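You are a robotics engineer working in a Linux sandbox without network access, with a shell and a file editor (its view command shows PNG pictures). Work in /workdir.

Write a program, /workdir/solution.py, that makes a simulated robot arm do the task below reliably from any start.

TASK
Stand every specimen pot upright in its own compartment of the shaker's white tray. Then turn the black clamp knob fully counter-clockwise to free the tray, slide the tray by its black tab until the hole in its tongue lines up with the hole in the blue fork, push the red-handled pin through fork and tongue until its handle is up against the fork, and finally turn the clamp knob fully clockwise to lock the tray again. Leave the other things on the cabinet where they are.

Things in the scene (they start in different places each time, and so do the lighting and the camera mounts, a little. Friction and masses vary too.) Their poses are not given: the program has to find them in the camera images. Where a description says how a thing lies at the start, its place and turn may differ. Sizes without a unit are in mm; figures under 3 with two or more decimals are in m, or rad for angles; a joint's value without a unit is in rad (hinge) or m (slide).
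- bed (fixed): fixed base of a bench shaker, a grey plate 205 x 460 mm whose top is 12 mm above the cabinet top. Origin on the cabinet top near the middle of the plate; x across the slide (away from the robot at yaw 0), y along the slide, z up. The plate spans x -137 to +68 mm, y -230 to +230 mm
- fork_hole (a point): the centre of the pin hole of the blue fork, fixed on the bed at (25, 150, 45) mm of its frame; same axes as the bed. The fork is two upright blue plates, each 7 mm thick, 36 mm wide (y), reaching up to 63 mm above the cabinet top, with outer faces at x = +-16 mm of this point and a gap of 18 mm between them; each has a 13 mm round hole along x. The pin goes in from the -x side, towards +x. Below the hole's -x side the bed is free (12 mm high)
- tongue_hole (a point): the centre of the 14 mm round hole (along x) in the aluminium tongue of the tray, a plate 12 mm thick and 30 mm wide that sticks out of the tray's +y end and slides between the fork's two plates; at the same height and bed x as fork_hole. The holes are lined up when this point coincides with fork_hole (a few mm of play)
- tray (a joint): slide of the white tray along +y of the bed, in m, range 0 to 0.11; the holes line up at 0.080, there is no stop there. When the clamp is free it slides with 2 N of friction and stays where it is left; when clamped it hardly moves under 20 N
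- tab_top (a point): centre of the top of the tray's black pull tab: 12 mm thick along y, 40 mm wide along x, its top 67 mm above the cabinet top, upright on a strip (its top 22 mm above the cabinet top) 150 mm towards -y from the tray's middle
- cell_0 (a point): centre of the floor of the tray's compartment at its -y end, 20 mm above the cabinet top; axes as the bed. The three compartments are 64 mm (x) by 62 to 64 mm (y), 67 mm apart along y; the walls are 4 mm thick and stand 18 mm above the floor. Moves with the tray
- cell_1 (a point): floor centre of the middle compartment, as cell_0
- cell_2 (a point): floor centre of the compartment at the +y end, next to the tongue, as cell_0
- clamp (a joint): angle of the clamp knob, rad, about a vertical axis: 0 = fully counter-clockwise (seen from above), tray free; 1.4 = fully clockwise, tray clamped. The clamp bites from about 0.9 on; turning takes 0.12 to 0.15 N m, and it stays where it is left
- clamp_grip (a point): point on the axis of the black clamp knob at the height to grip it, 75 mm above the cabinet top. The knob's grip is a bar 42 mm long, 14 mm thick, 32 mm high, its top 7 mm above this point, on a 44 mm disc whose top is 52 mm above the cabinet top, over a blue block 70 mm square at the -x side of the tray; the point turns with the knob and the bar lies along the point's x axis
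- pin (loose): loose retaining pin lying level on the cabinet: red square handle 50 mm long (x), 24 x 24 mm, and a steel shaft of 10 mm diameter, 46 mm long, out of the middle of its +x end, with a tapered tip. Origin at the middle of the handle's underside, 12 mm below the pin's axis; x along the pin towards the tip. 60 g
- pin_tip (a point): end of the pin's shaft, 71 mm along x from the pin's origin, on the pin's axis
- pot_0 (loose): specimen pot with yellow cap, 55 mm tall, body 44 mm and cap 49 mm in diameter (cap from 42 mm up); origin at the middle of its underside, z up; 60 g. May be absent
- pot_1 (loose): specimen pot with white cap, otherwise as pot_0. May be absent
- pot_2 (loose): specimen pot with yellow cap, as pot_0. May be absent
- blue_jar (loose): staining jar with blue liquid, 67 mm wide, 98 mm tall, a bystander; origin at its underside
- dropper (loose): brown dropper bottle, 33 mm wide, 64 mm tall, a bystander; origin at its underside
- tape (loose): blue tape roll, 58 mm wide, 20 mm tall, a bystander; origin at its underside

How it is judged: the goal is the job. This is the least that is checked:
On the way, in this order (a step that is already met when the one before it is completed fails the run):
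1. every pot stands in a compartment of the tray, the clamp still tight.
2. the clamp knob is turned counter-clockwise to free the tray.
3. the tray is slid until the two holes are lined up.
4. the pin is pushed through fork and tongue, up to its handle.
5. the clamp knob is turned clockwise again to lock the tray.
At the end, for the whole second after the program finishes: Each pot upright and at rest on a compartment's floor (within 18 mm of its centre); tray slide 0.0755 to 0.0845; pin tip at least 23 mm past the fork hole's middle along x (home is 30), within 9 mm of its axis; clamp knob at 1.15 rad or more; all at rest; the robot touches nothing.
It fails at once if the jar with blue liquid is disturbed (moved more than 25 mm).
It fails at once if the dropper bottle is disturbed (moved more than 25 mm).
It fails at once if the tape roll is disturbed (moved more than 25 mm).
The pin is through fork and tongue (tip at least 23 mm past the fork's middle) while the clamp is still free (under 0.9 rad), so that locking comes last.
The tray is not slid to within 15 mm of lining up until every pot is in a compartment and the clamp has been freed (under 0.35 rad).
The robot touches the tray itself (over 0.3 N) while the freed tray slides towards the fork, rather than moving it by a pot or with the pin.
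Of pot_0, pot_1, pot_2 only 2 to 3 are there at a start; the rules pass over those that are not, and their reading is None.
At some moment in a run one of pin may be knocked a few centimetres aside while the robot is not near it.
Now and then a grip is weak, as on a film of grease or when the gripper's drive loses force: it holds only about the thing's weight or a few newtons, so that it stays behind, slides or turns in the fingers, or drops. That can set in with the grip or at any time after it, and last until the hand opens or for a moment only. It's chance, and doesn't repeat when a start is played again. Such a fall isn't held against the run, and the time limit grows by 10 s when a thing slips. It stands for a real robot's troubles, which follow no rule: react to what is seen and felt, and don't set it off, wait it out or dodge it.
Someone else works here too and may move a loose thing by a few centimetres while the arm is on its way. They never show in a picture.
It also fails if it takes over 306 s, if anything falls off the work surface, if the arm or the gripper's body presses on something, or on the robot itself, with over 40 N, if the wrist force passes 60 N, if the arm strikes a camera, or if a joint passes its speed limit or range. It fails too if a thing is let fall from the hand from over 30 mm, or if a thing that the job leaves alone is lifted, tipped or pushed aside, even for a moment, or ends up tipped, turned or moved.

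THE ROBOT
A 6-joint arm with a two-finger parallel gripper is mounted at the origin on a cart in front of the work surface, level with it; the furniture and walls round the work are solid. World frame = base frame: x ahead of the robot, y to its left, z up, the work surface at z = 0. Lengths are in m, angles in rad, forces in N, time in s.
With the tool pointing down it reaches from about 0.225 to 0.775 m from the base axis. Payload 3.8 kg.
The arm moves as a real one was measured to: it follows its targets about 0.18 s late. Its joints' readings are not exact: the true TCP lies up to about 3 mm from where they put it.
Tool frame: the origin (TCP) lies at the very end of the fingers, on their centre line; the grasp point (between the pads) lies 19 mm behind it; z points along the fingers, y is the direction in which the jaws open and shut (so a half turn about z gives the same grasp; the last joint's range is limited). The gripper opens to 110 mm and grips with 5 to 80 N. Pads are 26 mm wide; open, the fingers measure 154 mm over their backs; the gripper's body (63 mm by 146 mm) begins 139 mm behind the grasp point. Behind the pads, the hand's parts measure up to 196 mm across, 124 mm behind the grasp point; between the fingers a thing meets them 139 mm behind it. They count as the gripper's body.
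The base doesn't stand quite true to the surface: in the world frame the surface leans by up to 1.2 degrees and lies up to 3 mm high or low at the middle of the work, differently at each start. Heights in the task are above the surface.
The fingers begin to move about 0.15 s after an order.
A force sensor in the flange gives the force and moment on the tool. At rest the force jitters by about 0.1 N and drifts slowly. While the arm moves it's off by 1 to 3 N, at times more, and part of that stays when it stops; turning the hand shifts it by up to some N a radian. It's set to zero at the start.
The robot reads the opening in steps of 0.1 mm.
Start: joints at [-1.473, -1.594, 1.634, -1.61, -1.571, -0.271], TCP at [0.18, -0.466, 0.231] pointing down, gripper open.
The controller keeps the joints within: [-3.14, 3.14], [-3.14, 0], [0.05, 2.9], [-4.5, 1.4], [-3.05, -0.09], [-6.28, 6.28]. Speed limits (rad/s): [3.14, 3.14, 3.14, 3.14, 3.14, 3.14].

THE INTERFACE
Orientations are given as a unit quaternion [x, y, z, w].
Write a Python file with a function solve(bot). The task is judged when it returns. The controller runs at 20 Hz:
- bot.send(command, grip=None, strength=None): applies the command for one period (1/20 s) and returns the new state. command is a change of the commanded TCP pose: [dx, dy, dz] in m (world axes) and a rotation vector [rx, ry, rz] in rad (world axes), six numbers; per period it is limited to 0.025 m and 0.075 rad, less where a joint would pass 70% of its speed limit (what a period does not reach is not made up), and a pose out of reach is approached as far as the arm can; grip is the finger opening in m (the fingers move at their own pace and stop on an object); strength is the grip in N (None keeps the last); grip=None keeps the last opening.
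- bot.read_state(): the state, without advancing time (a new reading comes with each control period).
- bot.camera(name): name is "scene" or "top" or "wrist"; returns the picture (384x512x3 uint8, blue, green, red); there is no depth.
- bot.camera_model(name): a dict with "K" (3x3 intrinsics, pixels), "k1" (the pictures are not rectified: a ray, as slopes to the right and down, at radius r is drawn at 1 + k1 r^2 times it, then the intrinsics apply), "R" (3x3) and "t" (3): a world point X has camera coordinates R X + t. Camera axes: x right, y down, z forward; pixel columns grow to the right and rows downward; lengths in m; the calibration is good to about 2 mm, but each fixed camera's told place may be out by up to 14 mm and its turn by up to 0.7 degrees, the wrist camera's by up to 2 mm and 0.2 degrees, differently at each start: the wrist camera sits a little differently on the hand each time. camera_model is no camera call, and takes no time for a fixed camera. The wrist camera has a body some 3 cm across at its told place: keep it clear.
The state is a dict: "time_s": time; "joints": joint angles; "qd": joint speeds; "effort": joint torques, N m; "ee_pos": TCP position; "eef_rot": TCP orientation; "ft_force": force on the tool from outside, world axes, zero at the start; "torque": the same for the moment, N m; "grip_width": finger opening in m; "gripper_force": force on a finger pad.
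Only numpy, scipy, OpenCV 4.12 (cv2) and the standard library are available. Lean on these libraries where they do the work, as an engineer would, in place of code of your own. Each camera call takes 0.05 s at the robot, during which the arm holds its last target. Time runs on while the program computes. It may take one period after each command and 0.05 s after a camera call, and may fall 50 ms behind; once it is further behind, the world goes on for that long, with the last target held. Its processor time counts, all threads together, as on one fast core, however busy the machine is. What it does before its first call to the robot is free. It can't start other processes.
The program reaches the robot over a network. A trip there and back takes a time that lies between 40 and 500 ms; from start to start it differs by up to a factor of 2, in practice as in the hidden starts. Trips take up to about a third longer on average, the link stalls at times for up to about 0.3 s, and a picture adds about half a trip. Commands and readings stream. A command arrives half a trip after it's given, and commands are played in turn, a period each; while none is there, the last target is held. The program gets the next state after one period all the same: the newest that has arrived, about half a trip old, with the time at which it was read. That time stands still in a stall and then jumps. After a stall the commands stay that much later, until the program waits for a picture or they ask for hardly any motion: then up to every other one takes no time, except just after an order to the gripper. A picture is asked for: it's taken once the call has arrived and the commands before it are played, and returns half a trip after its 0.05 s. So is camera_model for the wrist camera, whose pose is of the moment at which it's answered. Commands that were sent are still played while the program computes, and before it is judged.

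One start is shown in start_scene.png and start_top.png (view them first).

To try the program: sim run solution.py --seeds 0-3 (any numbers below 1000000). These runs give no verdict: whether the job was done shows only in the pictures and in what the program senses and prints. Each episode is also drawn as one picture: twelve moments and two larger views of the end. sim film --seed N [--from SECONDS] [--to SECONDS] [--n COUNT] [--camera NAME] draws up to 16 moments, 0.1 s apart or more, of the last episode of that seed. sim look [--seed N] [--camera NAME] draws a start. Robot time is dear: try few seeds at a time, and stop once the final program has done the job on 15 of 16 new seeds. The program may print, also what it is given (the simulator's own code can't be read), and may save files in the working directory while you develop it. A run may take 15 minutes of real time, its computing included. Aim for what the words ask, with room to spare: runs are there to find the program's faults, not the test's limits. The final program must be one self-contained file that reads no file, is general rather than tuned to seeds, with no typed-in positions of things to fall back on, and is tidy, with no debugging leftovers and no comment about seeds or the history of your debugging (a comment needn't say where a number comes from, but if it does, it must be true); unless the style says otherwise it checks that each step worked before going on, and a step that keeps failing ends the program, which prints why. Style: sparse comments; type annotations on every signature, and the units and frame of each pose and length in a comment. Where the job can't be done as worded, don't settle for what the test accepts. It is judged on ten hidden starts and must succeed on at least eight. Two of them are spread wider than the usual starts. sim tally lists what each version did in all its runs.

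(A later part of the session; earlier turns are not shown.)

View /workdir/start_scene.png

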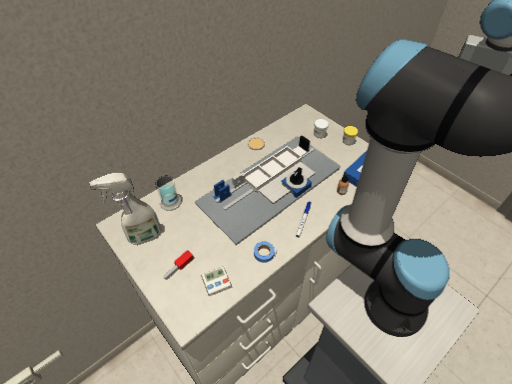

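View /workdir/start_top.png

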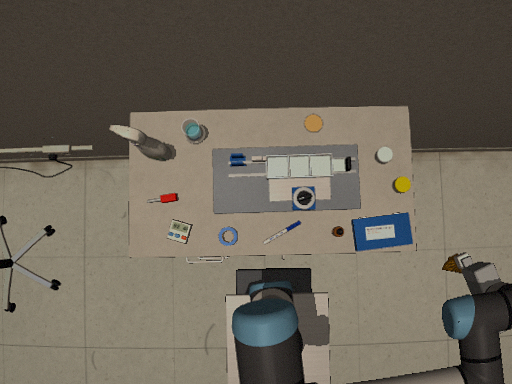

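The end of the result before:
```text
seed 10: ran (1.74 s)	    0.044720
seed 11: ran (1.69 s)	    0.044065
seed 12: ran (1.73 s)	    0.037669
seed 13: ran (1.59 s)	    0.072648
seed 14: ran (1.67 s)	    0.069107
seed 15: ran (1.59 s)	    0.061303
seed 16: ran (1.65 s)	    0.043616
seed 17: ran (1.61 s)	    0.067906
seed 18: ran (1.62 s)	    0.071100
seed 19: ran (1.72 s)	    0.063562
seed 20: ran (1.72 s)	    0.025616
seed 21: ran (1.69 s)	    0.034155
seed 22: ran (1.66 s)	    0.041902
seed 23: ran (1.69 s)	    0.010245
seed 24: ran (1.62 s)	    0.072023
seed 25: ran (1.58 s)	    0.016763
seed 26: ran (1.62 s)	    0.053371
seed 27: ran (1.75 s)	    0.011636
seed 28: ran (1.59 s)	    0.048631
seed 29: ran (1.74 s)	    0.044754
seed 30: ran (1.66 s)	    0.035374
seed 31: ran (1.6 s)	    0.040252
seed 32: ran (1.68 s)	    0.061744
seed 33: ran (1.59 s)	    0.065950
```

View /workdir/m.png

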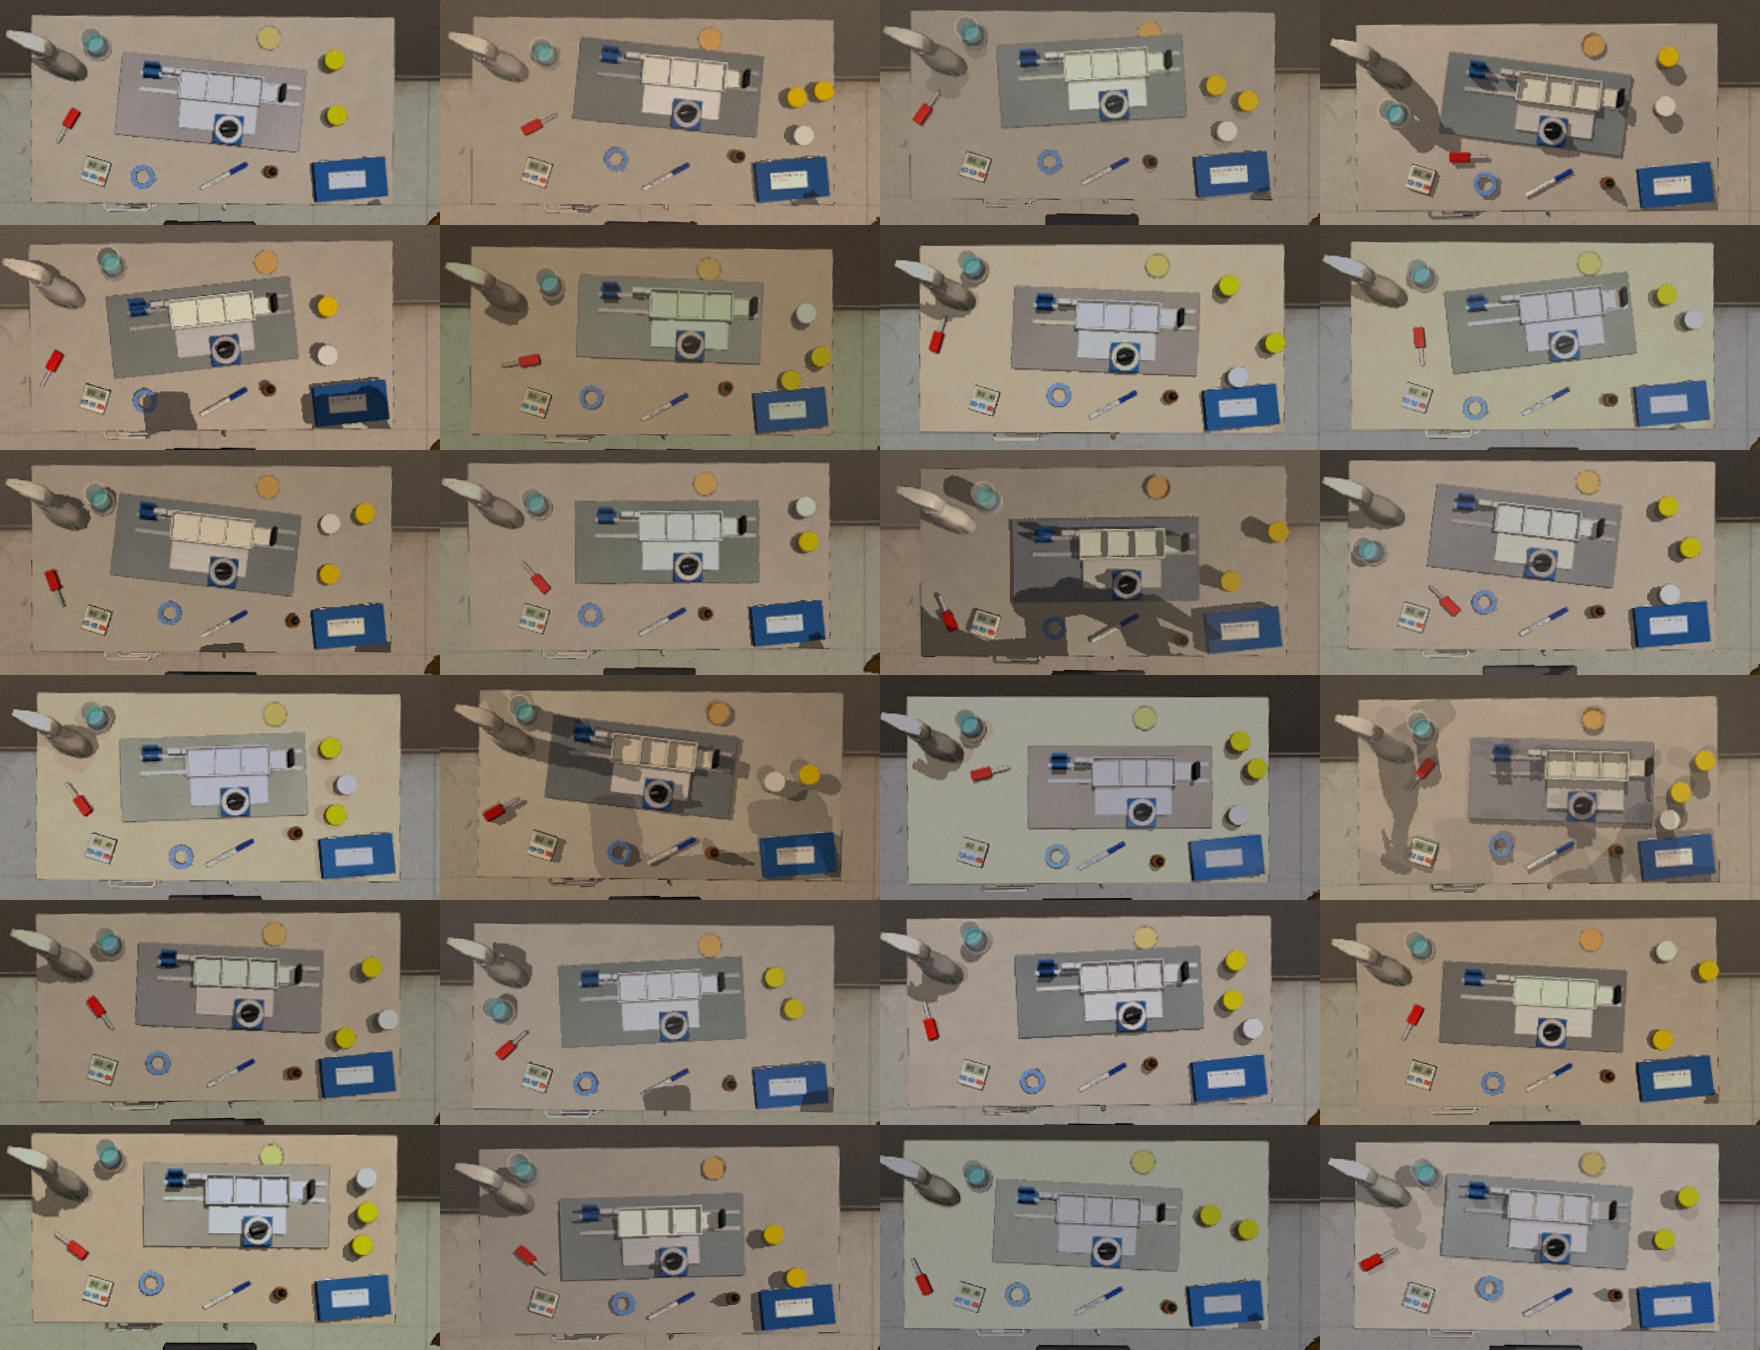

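```bash
cd /workdir; cat > dev/g.py <<'E'
import sys;sys.path.insert(0,'dev')
from u import *
from scipy.optimize import least_squares
o,l=pickle.load(open('data/e0.pkl','rb'))
for v in o[2:12]:
    Rt=Ro.from_quat(v['s']['eef_rot']).as_matrix();m=v['m'];print(Rt.T@(-m['R'].T@m['t']-v['s']['ee_pos']),Ro.from_matrix(Rt.T@m['R'].T).as_rotvec())
def fk(q):
    T=np.diag([-1.,-1,1,1])
    for t,d,a,al in zip(q,[.1625,0,0,.1333,.0997,.0996],[0,-.425,-.3922,0,0,0],[np.pi/2,0,0,np.pi/2,-np.pi/2,0]):
        c,s,ca,sa=np.cos(t),np.sin(t),np.cos(al),np.sin(al);T=T@np.array([[c,-s*ca,s*sa,a*c],[s,c*ca,-c*sa,a*s],[0,sa,ca,d],[0,0,0,1]])
    return T
print(fk(o[4]['s']['joints']),o[4]['s']['ee_pos'],o[4]['s']['joints'])
def c(x,y,u,v): return (x+(u+.5)/4-.5,y+(v+.5)/4-.5)
obs=[(10,c(150,250,409,316),(9,132,63)),(10,c(150,250,602,333),(9,168,63)),(10,c(150,250,392,434),(34,132,63)),(10,c(150,250,580,488),(41,168,63)),
(6,c(110,0,100,120),(16,168,63)),(6,c(110,0,325,196),(9,132,63)),
(5,(64,165),(-137,230,12)),(5,(486,218),(-137,-230,12)),(4,(331,23),(68,-230,12)),(4,(302,216),(-137,-230,12)),(9,(74,62),(-137,-230,12)),(10,(398,138),(-137,230,12)),(10,(353,365),(68,230,12)),(8,(309,27),(-137,-230,12)),(11,(400,171),(-137,230,12))]
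def res(p): return np.concatenate([proj(o[i]['m'],Ro.from_rotvec(p[3:]).apply(np.array(X)/1e3)+p[:3])-uv for i,uv,X in obs])
r=least_squares(res,[.5,0,0,0,0,0]);print(r.x,r.fun.round(1));p=r.x
def ortho(i,z,x0=90,x1=-150,y0=240,y1=-240,f=3.2):
    X,Y=np.meshgrid(np.arange(x0,x1,-1/f),np.arange(y0,y1,-1/f),indexing='ij')
    P=np.stack([X,Y,0*X+z],-1)/1e3@Ro.from_rotvec(p[3:]).as_matrix().T+p[:3]
    im=cv2.convertScaleAbs(cv2.remap(o[i]['im'],proj(o[i]['m'],P).astype('f4'),None,cv2.INTER_CUBIC),alpha=1.3)
    for y in range(y0,y1,-20):
        cv2.putText(im,str(y),(int((y0-y)*f)+2,12),0,.4,(0,0,255))
        for x in range(x0,x1,-20): cv2.circle(im,(int((y0-y)*f),int((x0-x)*f)),1,(0,0,255),-1)
    for x in range(x0,x1,-20): cv2.putText(im,str(x),(0,int((x0-x)*f)+4),0,.4,(0,0,255))
    return im
cv2.imwrite('m.png',np.vstack([ortho(5,38),ortho(4,38)]))
B=lambda X:(Ro.from_rotvec(p[3:]).inv().apply(X-p[:3])*1e3).round(1)
print('knobblock',[B(tri([(o[9]['m'],c(210,80,*a)),(o[8]['m'],c(140,190,*b))])) for a,b in [((194,43),(570,110)),((568,93),(525,430)),((503,455),(185,390)),((148,409),(215,75))]])
print('marker',[B(tri([(o[9]['m'],c(210,80,*a)),(o[8]['m'],c(140,190,*b))])) for a,b in [((400,292),(357,368)),((497,283),(363,447))]])
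print('tongue',[B(tri([(o[10]['m'],c(150,250,*a)),(o[6]['m'],c(110,0,*b))])) for a,b in [((226,336),(548,166)),((218,390),(552,82)),((380,405),(366,57)),((386,350),(360,134))]])
print('rail',[B(onz(o[6]['m'],c(110,0,*a),p[2]+.015)) for a in [(98,324),(94,380)]],[B(onz(o[7]['m'],c(230,10,*a),p[2]+.015)) for a in [(680,186),(672,238),(640,397),(632,447)]])
print('box',tri([(o[2]['m'],(180,237)),(o[3]['m'],(153,303))]))
print('bottle',[tri([(o[0]['m'],c(100,100,*a)),(o[1]['m'],c(70,150,*b))]) for a,b in [((57,90),(98,160)),((165,125),(235,125))]],[onz(o[1]['m'],c(70,150,*b),0) for b in [(265,395),(378,355)]])
print('finger',[Ro.from_quat(o[2]['s']['eef_rot']).inv().apply(ray(o[2]['m'],uv)[1]) for uv in [(317,201),(114,202)]])
E
python3 dev/g.py
```

View /workdir/m.png

```text
[-0.0694 -0.0258 -0.2218] [-0.1658  0.166  -1.5643]
[-0.0694 -0.0258 -0.2218] [-0.1658  0.166  -1.5643]
[-0.0694 -0.0258 -0.2218] [-0.1658  0.166  -1.5643]
[-0.0693 -0.0258 -0.2217] [-0.1658  0.166  -1.5643]
[-0.0693 -0.0258 -0.2217] [-0.1658  0.166  -1.5643]
[-0.0694 -0.0258 -0.2217] [-0.1658  0.166  -1.5643]
[-0.0693 -0.0258 -0.2217] [-0.1658  0.166  -1.5643]
[-0.0694 -0.0258 -0.2217] [-0.1658  0.166  -1.5643]
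[-0.0694 -0.0258 -0.2218] [-0.1658  0.166  -1.5643]
[-0.0693 -0.0258 -0.2217] [-0.1658  0.166  -1.5643]
[[ 0.     -1.     -0.      0.4696]
 [-1.     -0.      0.     -0.1006]
 [-0.      0.     -1.      0.4712]
 [ 0.      0.      0.      1.    ]] [ 0.47 -0.1   0.23] [-0.4923 -1.642   1.6819 -1.6107 -1.5708 -0.4923]
[ 0.572   0.0397  0.0007 -0.0005  0.0012 -0.1284] [-1.9 -2.7 -1.8 -1.3 -1.7 -2.1 -2.5 -1.8 -2.9 -0.8 -3.1 -0.3 -3.6 -0.4 -3.  -0.2 -0.6 -1.8 -2.4  1.6 -3.5  0.1 -0.8  1.2 -0.9  2.3 -1.6 -1.6  0.9
  0.5]
knobblock [array([-135.8,  -82.5,   37.3]), array([-136. ,  -12.2,   34.7]), array([-66. , -12.8,  36.1]), array([-67. , -82.3,  42.7])]
marker [array([-100.8,  -44.2,   82. ]), array([-103.8,  -28.2,   79.4])]
tongue [array([18.7, 97.9, 62.9]), array([31.5, 98.2, 60.9]), array([ 31.7, 128.4,  59.1]), array([ 20. , 128.2,  59.4])]
rail [array([-15.7, 178.6,  15.1]), array([-26.2, 178.7,  15.1])] [array([  24.6, -223.2,   14.9]), array([  15. , -223.6,   14.9]), array([ -15.7, -223.5,   14.8]), array([ -25.6, -223.8,   14.8])]
box [ 0.3683 -0.2391  0.023 ]
bottle [array([0.627 , 0.4364, 0.2724]), array([0.6058, 0.3628, 0.2651])] [array([0.622 , 0.4195, 0.    ]), array([0.5962, 0.3395, 0.    ])]
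finger [array([ 0.2487, -0.1392,  0.9585]), array([0.2393, 0.3279, 0.9139])]
```

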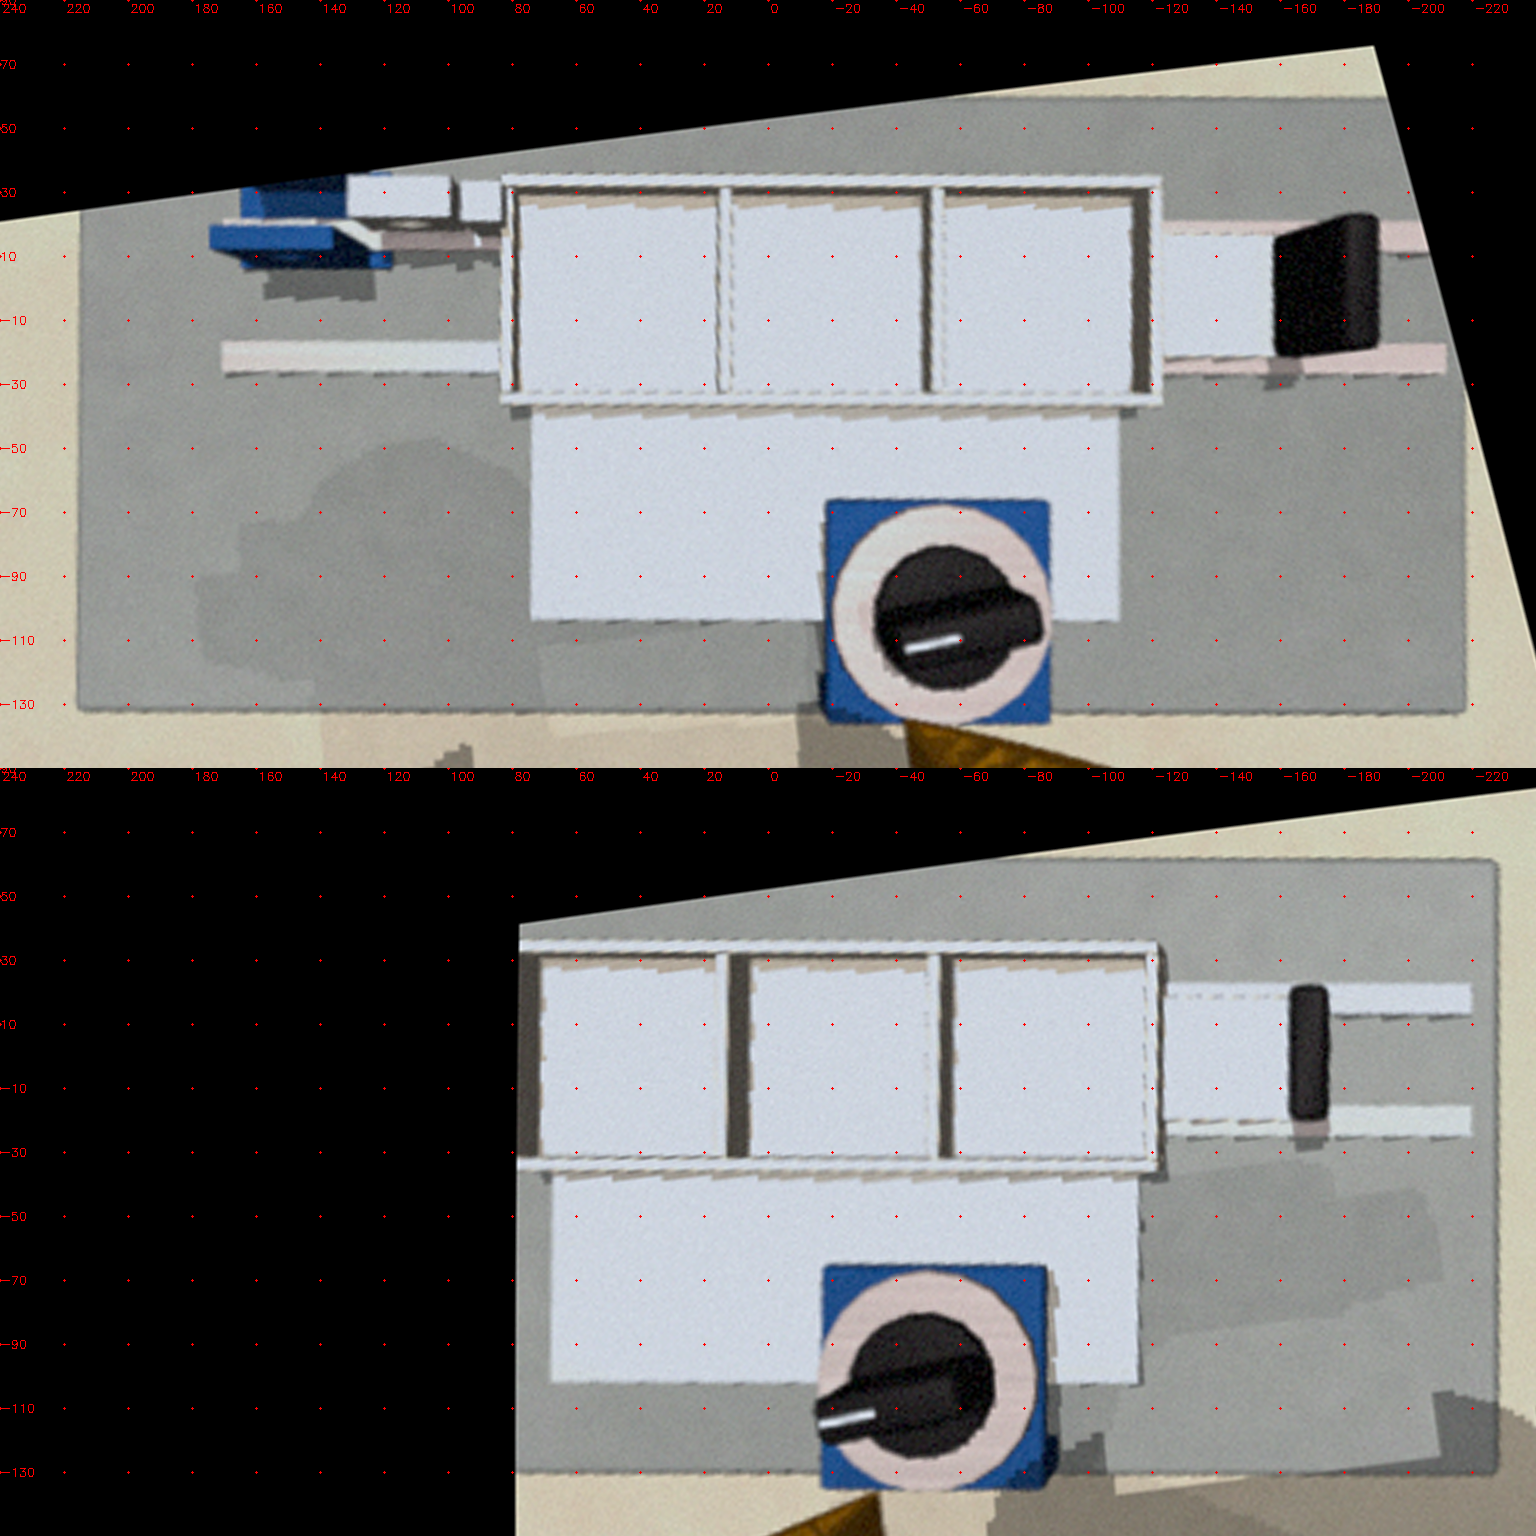

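```bash
cd /workdir; cat > dev/core.py <<'E'
"""Load the shaker's tray with the specimen pots, slide it home, pin it and clamp it.

Lengths are in m, angles in rad, forces in N. A pose is a 4x4 matrix. Unless noted, poses
and points are in the bed frame: origin on the cabinet top, x across the slide, y along it.
"""
from __future__ import annotations

from dataclasses import dataclass, replace
from typing import Any, Callable, Sequence

import cv2
import numpy as np
from scipy.optimize import least_squares
from scipy.spatial.transform import Rotation

Array = np.ndarray
Vector = Sequence[float] | Array
MM = 1e-3
PERIOD = 0.05  # s

# Boxes are (x0, x1, y0, y1, z0, z1). Fixed parts: bed frame.
PLATE = MM * np.array([-137, 68, -230, 230, 0, 12])
BLOCK = MM * np.array([-135, -65, -85, -15, 12, 39])
FIXED_BOXES = np.vstack([PLATE, BLOCK, MM * np.array([
    [9, 16, 132, 168, 12, 63],  # fork, near plate
    [34, 41, 132, 168, 12, 63],  # fork, far plate
    [-25, -15, -224, 178, 12, 15],  # rail
])])
KNOB_BOX = MM * np.array([-122, -78, -72, -28, 39, 82])
# Sliding parts: bed frame with y from the tray's middle.
TAB = MM * np.array([-20, 20, -156, -144, 22, 67])
TRAY_BOXES = np.vstack([TAB, MM * np.array([
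    [-36, 36, -103, 103, 15, 38],  # compartments
    [-104, -36, -96, 96, 15, 19],  # flange
    [19, 31, 117, 147, 30, 60],  # tongue
])])
POTS_BOX = MM * np.array([-32, 32, -99, 99, 38, 75])
TRAY_HOME = 0.018  # y of the tray's middle when the holes line up
CELL_PITCH, CELL_FLOOR = 0.067, 0.020  # y spacing and z
FORK_HOLE = MM * np.array([25, 150, 45])
KNOB = MM * np.array([-100, -50, 0])
MARK = MM * np.array([4, 20, -1, 1, 81.8, 82])  # white line, knob frame
HANDLE = MM * np.array([-25, 25, -12, 12, 0, 24])  # pin frame
CAP_RADIUS, BODY_RADIUS, CAP_BOTTOM, POT_HEIGHT = 0.0245, 0.022, 0.042, 0.055  # pot frame


class Failure(Exception):
    """A step kept failing; the message says which."""


# ---------------------------------------------------------------- geometry

def pose_of(position: Vector, rotvec: Vector = (0, 0, 0)) -> Array:
    pose = np.eye(4)
    pose[:3, :3] = cv2.Rodrigues(np.array(rotvec, float))[0]
    pose[:3, 3] = position
    return pose


def flat_pose(position: Vector, yaw: float) -> Array:
    return pose_of(position, (0, 0, yaw))


def hand_pose(position: Vector, yaw: float) -> Array:
    """TCP pose, pointing down. The wrist camera is on the side opposite to `yaw`."""
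    return flat_pose(position, yaw) @ pose_of((0, 0, 0), (np.pi, 0, 0))


def shifted(pose: Array, dx: float = 0.0, dy: float = 0.0, dz: float = 0.0) -> Array:
    return pose_of((dx, dy, dz)) @ pose


def apply(pose: Array, points: Vector) -> Array:
    return np.asarray(points) @ pose[:3, :3].T + pose[:3, 3]


def yaw_of(pose: Array) -> float:
    return float(np.arctan2(pose[1, 0], pose[0, 0]))


def wrap(angle: float, low: float = -np.pi) -> float:
    return (angle - low) % (2 * np.pi) + low


def circle(radius: float, count: int) -> Array:
    angles = np.linspace(0, 2 * np.pi, count, endpoint=False)
    return radius * np.c_[np.cos(angles), np.sin(angles), np.zeros(count)]


def grid(centre: Vector, half: Vector, step: float) -> Array:
    """Level grid of points round `centre`, reaching `half` (x, y) to each side."""
    axes = [step * np.arange(-round(h / step), round(h / step) + 1) for h in half]
    x, y = np.meshgrid(*axes, indexing="ij")
    return np.dstack([x, y, np.zeros_like(x)]) + centre


def inside(box: Array, points: Array, margin: float = 0.0) -> Array:
    """Whether points lie within the box's x-y footprint."""
    xy = points[..., :2]
    return ((xy > box[0:4:2] - margin) & (xy < box[1:4:2] + margin)).all(axis=-1)


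# ---------------------------------------------------------------- pictures

@dataclass
class View:
    image: Array  # float32, blue-green-red
    matrix: Array  # intrinsics, pixels
    k1: float
    camera: Array  # takes points of the working frame to the camera frame
    clear: Array  # 1 where the fingers don't hide the scene

    def within(self, frame: Array) -> View:
        return replace(self, camera=self.camera @ frame)

    def eye(self) -> Array:
        return np.linalg.inv(self.camera)[:3, 3]

    def project(self, points: Array) -> Array:
        local = apply(self.camera, points)
        slope = local[..., :2] / np.maximum(local[..., 2:], 0.01)
        slope = slope * (1 + self.k1 * np.minimum((slope ** 2).sum(-1, keepdims=True), 1))
        return slope * np.diag(self.matrix)[:2] + self.matrix[:2, 2]

    def sample(self, points: Array) -> Array:
        """Colours at a 2-D array of points; NaN where hidden or outside the picture."""
        pixels = self.project(points).astype(np.float32)
        colours = cv2.remap(self.image, pixels, None, cv2.INTER_LINEAR)
        colours[cv2.remap(self.clear, pixels, None, cv2.INTER_NEAREST) == 0] = np.nan
        return colours


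def make_view(image: Array, model: dict[str, Any], camera: Array) -> View:
    clear = np.zeros(image.shape[:2], np.uint8)
    clear[4:-4, 4:-4] = 1
    smooth = cv2.GaussianBlur(image.astype(np.float32), (0, 0), 0.6)
    return View(smooth, np.array(model["K"]), float(model["k1"]), camera, clear)


def mask_fingers(view: View, tcp: Array, opening: float) -> None:
    # (half width, thickness, z) of a finger's cross-sections, tool frame
    sections = MM * np.array([[14, 4, 2], [15, 22, -45], [17, 44, -115], [20, 50, -165]])
    for side in (-1, 1):
        corners = np.array([[x, side * (opening / 2 + y), z] for width, depth, z in sections
                            for x in (-width, width) for y in (-1.5 * MM, depth)])
        pixels = view.project(apply(tcp, corners)).astype(np.int32)
        cv2.fillConvexPoly(view.clear, cv2.convexHull(pixels), 0)


def ramp(values: Array, low: float, high: float) -> Array:
    return np.nan_to_num(np.clip((values - low) / (high - low), 0, 1)).astype(np.float32)


def blueness(colours: Array) -> Array:
    blue, red = colours[..., 0], colours[..., 2]
    return ramp((blue - red) / (blue + red + 10), 0.1, 0.3)


def redness(colours: Array) -> Array:
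    red, rest = colours[..., 2], colours[..., :2].max(axis=-1)
    return ramp((red - rest) / (red + rest + 10), 0.33, 0.47)


def blackness(colours: Array) -> Array:
    level = colours.max(axis=-1)
    return ramp(-level / np.nanpercentile(level, 80), -0.5, -0.3)


def cover(feature: Array, shape: Array) -> Array:
    """Mean of the feature under the shape, for each place of the shape's centre."""
    kernel = shape.astype(np.float32) / shape.sum()
    return cv2.filter2D(feature, -1, kernel, borderType=cv2.BORDER_CONSTANT)


def best_match(points: Array, score: Callable[[Array], Array], yaws: Array, half: float,
               step: float) -> tuple[Array, float]:
    """Flat pose on the grid `points` that scores best; `score` gets the turned template grid."""
    template = grid((0, 0, 0), (half, half), step)
    scores = np.array([score(apply(flat_pose((0, 0, 0), -yaw), template)) for yaw in yaws])
    turn, row, column = np.unravel_index(scores.argmax(), scores.shape)
    return flat_pose(points[row, column], yaws[turn]), float(scores.max())


# ---------------------------------------------------------------- edge fitting
# Edges are rows of (point, tangent, 1 if it slides with the tray), in the object's frame.

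def line_edges(start: Array, end: Array, spacing: float) -> Array:
    length = np.linalg.norm(end - start)
    count = max(2, min(int(length / spacing), 40))
    points = start + np.outer((np.arange(count) + 1) / (count + 1), end - start)
    return np.c_[points, np.tile((end - start) / length, (count, 1)), np.zeros(count)]


def top_edges(box: Array, spacing: float) -> Array:
    corners = box[[[0, 2, 5], [1, 2, 5], [1, 3, 5], [0, 3, 5]]]
    return np.vstack([line_edges(corners[i - 1], corners[i], spacing) for i in range(4)])


def box_silhouette(box: Array, eye: Array) -> Array:
    limits = box.reshape(3, 2)
    facing = np.c_[eye < limits[:, 0], eye > limits[:, 1]]
    edges = []
    for along, a, b in ((0, 1, 2), (1, 0, 2), (2, 0, 1)):
        for i, j in np.ndindex(2, 2):
            if facing[a, i] != facing[b, j]:
                ends = np.zeros((2, 3))
                ends[:, along], ends[:, a], ends[:, b] = limits[along], limits[a, i], limits[b, j]
                edges.append(line_edges(*ends, 2 * MM))
    return np.vstack(edges)


def cylinder_sides(start: Array, end: Array, radius: float, eye: Array) -> Array:
    side = np.cross(end - start, eye - start)
    side *= radius / np.linalg.norm(side)
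    return np.vstack([line_edges(start + s, end + s, 2 * MM) for s in (side, -side)])


def unhidden(edges: Array, boxes: Array, eye: Array) -> Array:
    """The edges whose line of sight passes through none of the boxes."""
    points = edges[:, None, :3]
    sight = eye - points + 1e-9
    low, high = (boxes[:, 0::2] - points) / sight, (boxes[:, 1::2] - points) / sight
    enter = np.maximum(np.minimum(low, high).max(axis=-1), 1e-3)
    return edges[(enter >= np.maximum(low, high).min(axis=-1)).all(axis=1)]


def shaker_outline(tray: float, loaded: bool, near: Array | None = None) -> Callable[[Array], Array]:
    """Outline with the tray's middle at y = `tray`; only the part round `near`, if given."""
    slide = np.array([0, 0, tray, tray, 0, 0])
    moving = np.vstack([top_edges(box + slide, 2 * MM) for box in TRAY_BOXES])
    moving[:, 6] = 1
    edges = np.vstack([moving] + [top_edges(box, 2 * MM) for box in FIXED_BOXES])
    if near is not None:
        edges = edges[np.linalg.norm(edges[:, :2] - near[:2], axis=1) < 0.075]
    boxes = np.vstack([FIXED_BOXES, KNOB_BOX, TRAY_BOXES + slide] + [POTS_BOX + slide] * loaded)
    return lambda eye: unhidden(edges, boxes, eye)


def pin_outline(eye: Array) -> Array:
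    shaft = cylinder_sides(MM * np.array([27, 0, 12]), MM * np.array([62, 0, 12]), 5 * MM, eye)
    return np.vstack([box_silhouette(HANDLE, eye), unhidden(shaft, HANDLE[None], eye)])


def find_edges(view: View, edges: Array, reach: float) -> tuple[Array, Array, Array, int]:
    """Search `reach` pixels to each side of the edges for the step in colour.

    Returns the edges found, their pixels, their normals, and how many were in sight.
    """
    pixels = view.project(edges[:, :3])
    tangents = view.project(edges[:, :3] + MM * edges[:, 3:6]) - pixels
    normals = tangents[:, ::-1] * (1, -1) / np.linalg.norm(tangents, axis=1, keepdims=True)
    offsets = np.arange(-reach - 1, reach + 1.01, 0.5)
    lines = (pixels[:, None] + offsets[:, None] * normals[:, None]).astype(np.float32)
    seen = cv2.remap(view.clear, lines, None, cv2.INTER_NEAREST).all(axis=1)
    profiles = cv2.remap(view.image, lines, None, cv2.INTER_CUBIC)
    slopes = np.linalg.norm(profiles[:, 2:] - profiles[:, :-2], axis=-1)
    before, slope, after = slopes[:, :-2], slopes[:, 1:-1], slopes[:, 2:]
    offsets = offsets[2:-2]
    peaks = (slope > before) & (slope >= after) & (slope > 7)
    best = np.arange(len(edges)), (peaks * slope * np.exp(-(offsets / reach) ** 2)).argmax(axis=1)
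    found = seen & peaks[best]
    bend = np.minimum((before - 2 * slope + after)[best], -1e-6)
    shift = offsets[best[1]] + 0.25 * (before - after)[best] / bend
    return edges[found], (pixels + shift[:, None] * normals)[found], normals[found], int(seen.sum())


@dataclass
class Fit:
    pose: Array  # of the object, in the views' frame
    slide: float  # shift of the sliding edges along the object's y
    mount: Array  # correction to the camera frame
    support: float  # share of the edges in sight that the pictures confirm


def fit_edges(views: Sequence[View], outline: Callable[[Array], Array], guess: Array,
              doubt: Vector, reaches: Vector) -> Fit:
    """Refine the pose `guess` until the outline lies on the pictures' edges.

    `doubt` holds the prior spread of: position and rotation in the object's frame, then
    optionally the slide, and the camera's position and rotation. Zero holds a value fixed.
    """
    spread = np.pad(np.array(doubt, float), (0, 13 - len(doubt)))
    free = spread > 0

    def unpack(values: Array) -> Fit:
        full = np.zeros(13)
        full[free] = values * spread[free]
        return Fit(guess @ pose_of(full[:3], full[3:6]), full[6], pose_of(full[7:10], full[10:]), 0.0)

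    def placed(view: View, fit: Fit) -> View:
        return replace(view, camera=fit.mount @ view.camera @ fit.pose)

    def slid(edges: Array, slide: float) -> Array:
        return edges + np.outer(edges[:, 6], slide * np.eye(7)[1])

    def misses(values: Array) -> Array:
        fit = unpack(values)
        return np.concatenate([
            ((placed(view, fit).project(slid(edges, fit.slide - slide)[:, :3]) - pixels) * normals).sum(axis=1)
            for view, (edges, pixels, normals, _) in zip(views, matches)])

    values = np.zeros(free.sum())
    for reach in reaches:
        fit = unpack(values)
        slide = fit.slide
        matches = [find_edges(view, slid(outline(view.eye()), slide), reach)
                   for view in (placed(view, fit) for view in views)]
        values = least_squares(lambda v: np.r_[np.arcsinh(misses(v) * 5 / reach), v], values,
                               ftol=1e-3, max_nfev=10).x
    in_sight = sum(match[3] for match in matches)
    return replace(unpack(values), support=(np.abs(misses(values)) < 1).sum() / max(in_sight, 20))


# ---------------------------------------------------------------- finding things

def match_bed(view: View, centre: Vector, half: Vector, yaws: Array) -> tuple[Array, float]:
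    """Rough pose of the bed in the view's frame, from the knob, its block and the fork."""
    step = 2.5 * MM
    points = grid(centre, half, step)
    block, fork = (blueness(view.sample(points + (0, 0, z))) for z in (BLOCK[5], FORK_HOLE[2]))
    knob = blackness(view.sample(points + (0, 0, 0.055)))

    def score(local: Array) -> Array:
        radius = np.linalg.norm(local - KNOB, axis=-1)
        ring = (radius > 0.025) & (radius < 0.033)
        plates = (np.abs(local - FORK_HOLE)[..., :2] < 0.018).all(axis=-1)
        return (cover(block, inside(BLOCK, local) & (radius > 0.035)) - cover(block, ring)
                + cover(knob, radius < 0.021) - cover(knob, ring) + cover(fork, plates))

    return best_match(points, score, yaws, 0.18, step)


def match_tray(view: View) -> float:
    """Rough y of the tray's middle, from its black tab."""
    points = grid((0, TRAY_HOME + TAB[2] - 0.02, TAB[5]), (0.015, 0.075), MM)
    black = cv2.blur(blackness(view.sample(points)), (11, 1)).mean(axis=0)
    dark = np.flatnonzero(black > 0.8 * black.max())
    # The tab's shaded side shows towards the camera, so its far edge is the top's.
    y = points[0, dark, 1]
    return float((y.min() if view.eye()[1] > y.mean() else y.max()) - TAB[2:4].mean())


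def match_caps(view: View, points: Array, step: float) -> Array:
    """For each of the grid's points, how much it looks like the centre of a cap (1 is enough)."""
    colours = np.log(view.sample(points) + 12)
    blue, green = colours[..., 0], colours[..., 1]
    size = points.shape[1::-1]

    def around(feature: Array, radius: float) -> Array:
        return np.array([cv2.warpAffine(feature, np.array([[1, 0, -y], [0, 1, -x]]), size,
                                        flags=cv2.INTER_NEAREST, borderValue=np.nan)
                         for x, y, _ in circle(radius / step, 20)])

    def contrast(feature: Array) -> Array:
        inner = np.minimum(around(feature, CAP_RADIUS - 4.5 * MM), around(feature, 0.010))
        steps = np.nan_to_num(inner - around(feature, CAP_RADIUS + 4.5 * MM))
        return np.sort(steps, axis=0)[4:12].mean(axis=0)

    yellow = contrast(green - blue) * (green - blue > 1.0)
    white = contrast(blue) * (np.ptp(colours, axis=-1) < 0.45)
    return np.maximum(yellow / 0.5, white / 0.12)


def match_pin(view: View, centre: Vector, half: Vector) -> tuple[Array, float]:
    """Rough pose of the handle lying at the height of `centre`, up to a half turn."""
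    step = 2 * MM
    points = grid(centre, half, step)
    red = redness(view.sample(points + (0, 0, 0.018)))

    def score(local: Array) -> Array:
        handle = inside(HANDLE, local)
        return cover(red, handle) - cover(red, inside(HANDLE, local, 0.008) & ~handle)

    return best_match(points, score, np.radians(np.arange(0, 180, 6)), 0.04, step)
E
cat > dev/t1.py <<'E'
import sys,glob,os,pickle,time;sys.path.insert(0,'dev')
from core import *
np.set_printoptions(precision=3,suppress=True,linewidth=170)
def V(o):
    T=np.eye(4);T[:3,:3]=o['m']['R'];T[:3,3]=o['m']['t'];return make_view(o['im'],o['m'],T)
ims=[]
for f in sorted(glob.glob('tops/*'),key=os.path.getmtime):
    o=pickle.load(open(f,'rb'))[0];v=V(o);t=time.process_time()
    T,sc=match_bed(v,(.5,0,0),(.3,.45),np.radians(np.arange(-30,31,2)))
    tr=match_tray(v.within(T));fit=fit_edges([v],shaker_outline(tr,False),T,[.01,.01,0,0,0,.03,.01],[3,2,1.5])
    w=v.within(fit.pose)
    P=grid((-.05,0,.055),(.3,.56),.002);S=match_caps(w,P,.002);S[inside(PLATE,P)]=0;c=[]
    im=o['im'].copy()
    for k in range(5):
        i=np.unravel_index(S.argmax(),S.shape);c.append(S[i]);S[np.linalg.norm(P-P[i],axis=-1)<.04]=0
        cv2.putText(im,'%.1f'%c[-1],tuple(w.project(P[i]).astype(int)),0,.35,(0,0,255))
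    pin,ps=match_pin(w,(-.05,0,0),(.3,.56))
    for p in w.project(apply(pin,top_edges(HANDLE,.004)[:,:3])): im[int(p[1]+.5),int(p[0]+.5)]=(0,255,0)
    for p in w.project(shaker_outline(tr+fit.slide,False)(w.eye())[::2,:3]): im[int(p[1]+.5),int(p[0]+.5)]=(0,255,0)
    print('%.2f'%sc,fit.pose[:2,3],'%.1f tray %.3f %.3f sup %.2f pin %.2f'%(np.degrees(yaw_of(fit.pose)),tr,fit.slide,fit.support,ps),np.array(c),apply(fit.pose,pin[:3,3]),'%.1fs'%(time.process_time()-t))
    ims.append(im[70:290,70:470])
cv2.imwrite('m.png',np.vstack([np.hstack(ims[i:i+4]) for i in range(0,24,4)]))
E
python3 dev/t1.py
```

View /workdir/m.png

```text
2.51 [0.558 0.022] -5.7 tray -0.022 0.002 sup 0.87 pin 0.89 [3.624 3.538 1.586 1.456 1.41 ] [0.482 0.369 0.   ] 1.7s
2.22 [ 0.597 -0.023] -6.1 tray -0.035 -0.000 sup 0.88 pin 0.86 [3.761 3.728 2.227 1.841 1.797] [0.462 0.317 0.   ] 1.7s
1.83 [0.613 0.025] 3.5 tray -0.039 0.002 sup 0.90 pin 0.90 [2.486 2.429 2.378 1.693 1.393] [0.493 0.44  0.   ] 1.5s
2.56 [0.555 0.008] -7.3 tray -0.055 0.003 sup 0.88 pin 0.91 [3.677 2.438 1.769 1.494 1.309] [0.386 0.201 0.   ] 1.6s
2.59 [0.558 0.05 ] 6.4 tray -0.030 0.001 sup 0.93 pin 0.88 [3.965 2.07  1.602 1.563 1.391] [0.439 0.409 0.   ] 1.6s
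1.43 [ 0.578 -0.025] -2.6 tray -0.050 0.000 sup 0.85 pin 0.86 [2.468 2.408 2.274 1.8   1.419] [0.44  0.324 0.   ] 1.6s
2.62 [ 0.55  -0.013] -2.4 tray -0.030 0.001 sup 0.88 pin 0.90 [3.576 3.424 2.476 1.949 1.575] [0.488 0.406 0.   ] 1.7s
1.60 [0.57  0.004] 6.3 tray -0.054 -0.003 sup 0.87 pin 0.78 [2.097 1.683 1.486 1.264 1.165] [0.497 0.3   0.   ] 1.6s
2.36 [0.576 0.032] -6.8 tray -0.013 0.002 sup 0.88 pin 0.90 [3.785 3.696 2.415 1.889 1.523] [0.452 0.414 0.   ] 1.6s
2.48 [ 0.584 -0.016] 0.2 tray -0.032 -0.001 sup 0.93 pin 0.83 [3.752 2.463 1.689 1.628 1.088] [0.447 0.296 0.   ] 1.5s
2.55 [ 0.542 -0.012] 0.9 tray -0.040 0.001 sup 0.84 pin 0.91 [2.153 2.059 1.722 1.685 1.306] [0.353 0.373 0.   ] 1.6s
2.02 [0.6   0.034] -6.8 tray -0.028 0.000 sup 0.83 pin 0.82 [3.536 3.19  2.512 1.808 1.79 ] [0.392 0.225 0.   ] 1.6s
2.51 [0.56 0.02] 2.0 tray -0.039 0.002 sup 0.93 pin 0.91 [3.52  3.415 2.35  1.464 1.463] [0.453 0.34  0.   ] 1.6s
2.54 [0.584 0.045] -6.8 tray -0.033 0.005 sup 0.87 pin 0.91 [3.808 3.209 1.672 1.256 1.031] [0.435 0.413 0.   ] 1.6s
2.60 [ 0.534 -0.048] 0.2 tray -0.031 -0.002 sup 0.85 pin 0.85 [2.706 2.671 2.53  2.233 2.211] [0.531 0.294 0.   ] 1.6s
1.74 [ 0.551 -0.052] -1.6 tray -0.063 0.005 sup 0.86 pin 0.82 [4.443 2.255 2.219 1.369 1.313] [0.545 0.284 0.   ] 1.6s
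2.59 [ 0.595 -0.023] -2.6 tray -0.016 0.002 sup 0.89 pin 0.91 [3.817 3.705 2.282 1.788 1.662] [0.513 0.309 0.   ] 1.6s
2.21 [0.559 0.023] 2.9 tray -0.019 -0.000 sup 0.88 pin 0.90 [2.496 2.455 1.839 1.644 1.426] [0.405 0.382 0.   ] 1.6s
2.54 [ 0.584 -0.019] 2.9 tray -0.034 0.001 sup 0.84 pin 0.92 [3.33  3.258 2.274 2.051 1.416] [0.457 0.419 0.   ] 1.6s
2.38 [0.548 0.018] -3.1 tray -0.055 0.002 sup 0.91 pin 0.90 [4.051 3.832 2.303 1.522 1.428] [0.492 0.31  0.   ] 1.6s
2.53 [ 0.612 -0.041] -0.5 tray -0.028 0.003 sup 0.87 pin 0.91 [3.847 3.818 2.611 2.293 1.756] [0.466 0.355 0.   ] 1.6s
2.32 [0.534 0.024] 2.2 tray -0.017 -0.005 sup 0.86 pin 0.88 [3.741 3.48  1.774 1.607 1.584] [0.454 0.333 0.   ] 1.6s
2.65 [0.563 0.033] -3.1 tray -0.029 0.002 sup 0.85 pin 0.92 [2.721 2.72  1.558 1.501 1.483] [0.383 0.437 0.   ] 1.6s
2.72 [0.575 0.006] -4.3 tray -0.033 0.004 sup 0.87 pin 0.92 [3.069 3.02  1.618 1.331 1.201] [0.437 0.419 0.   ] 1.6s
```

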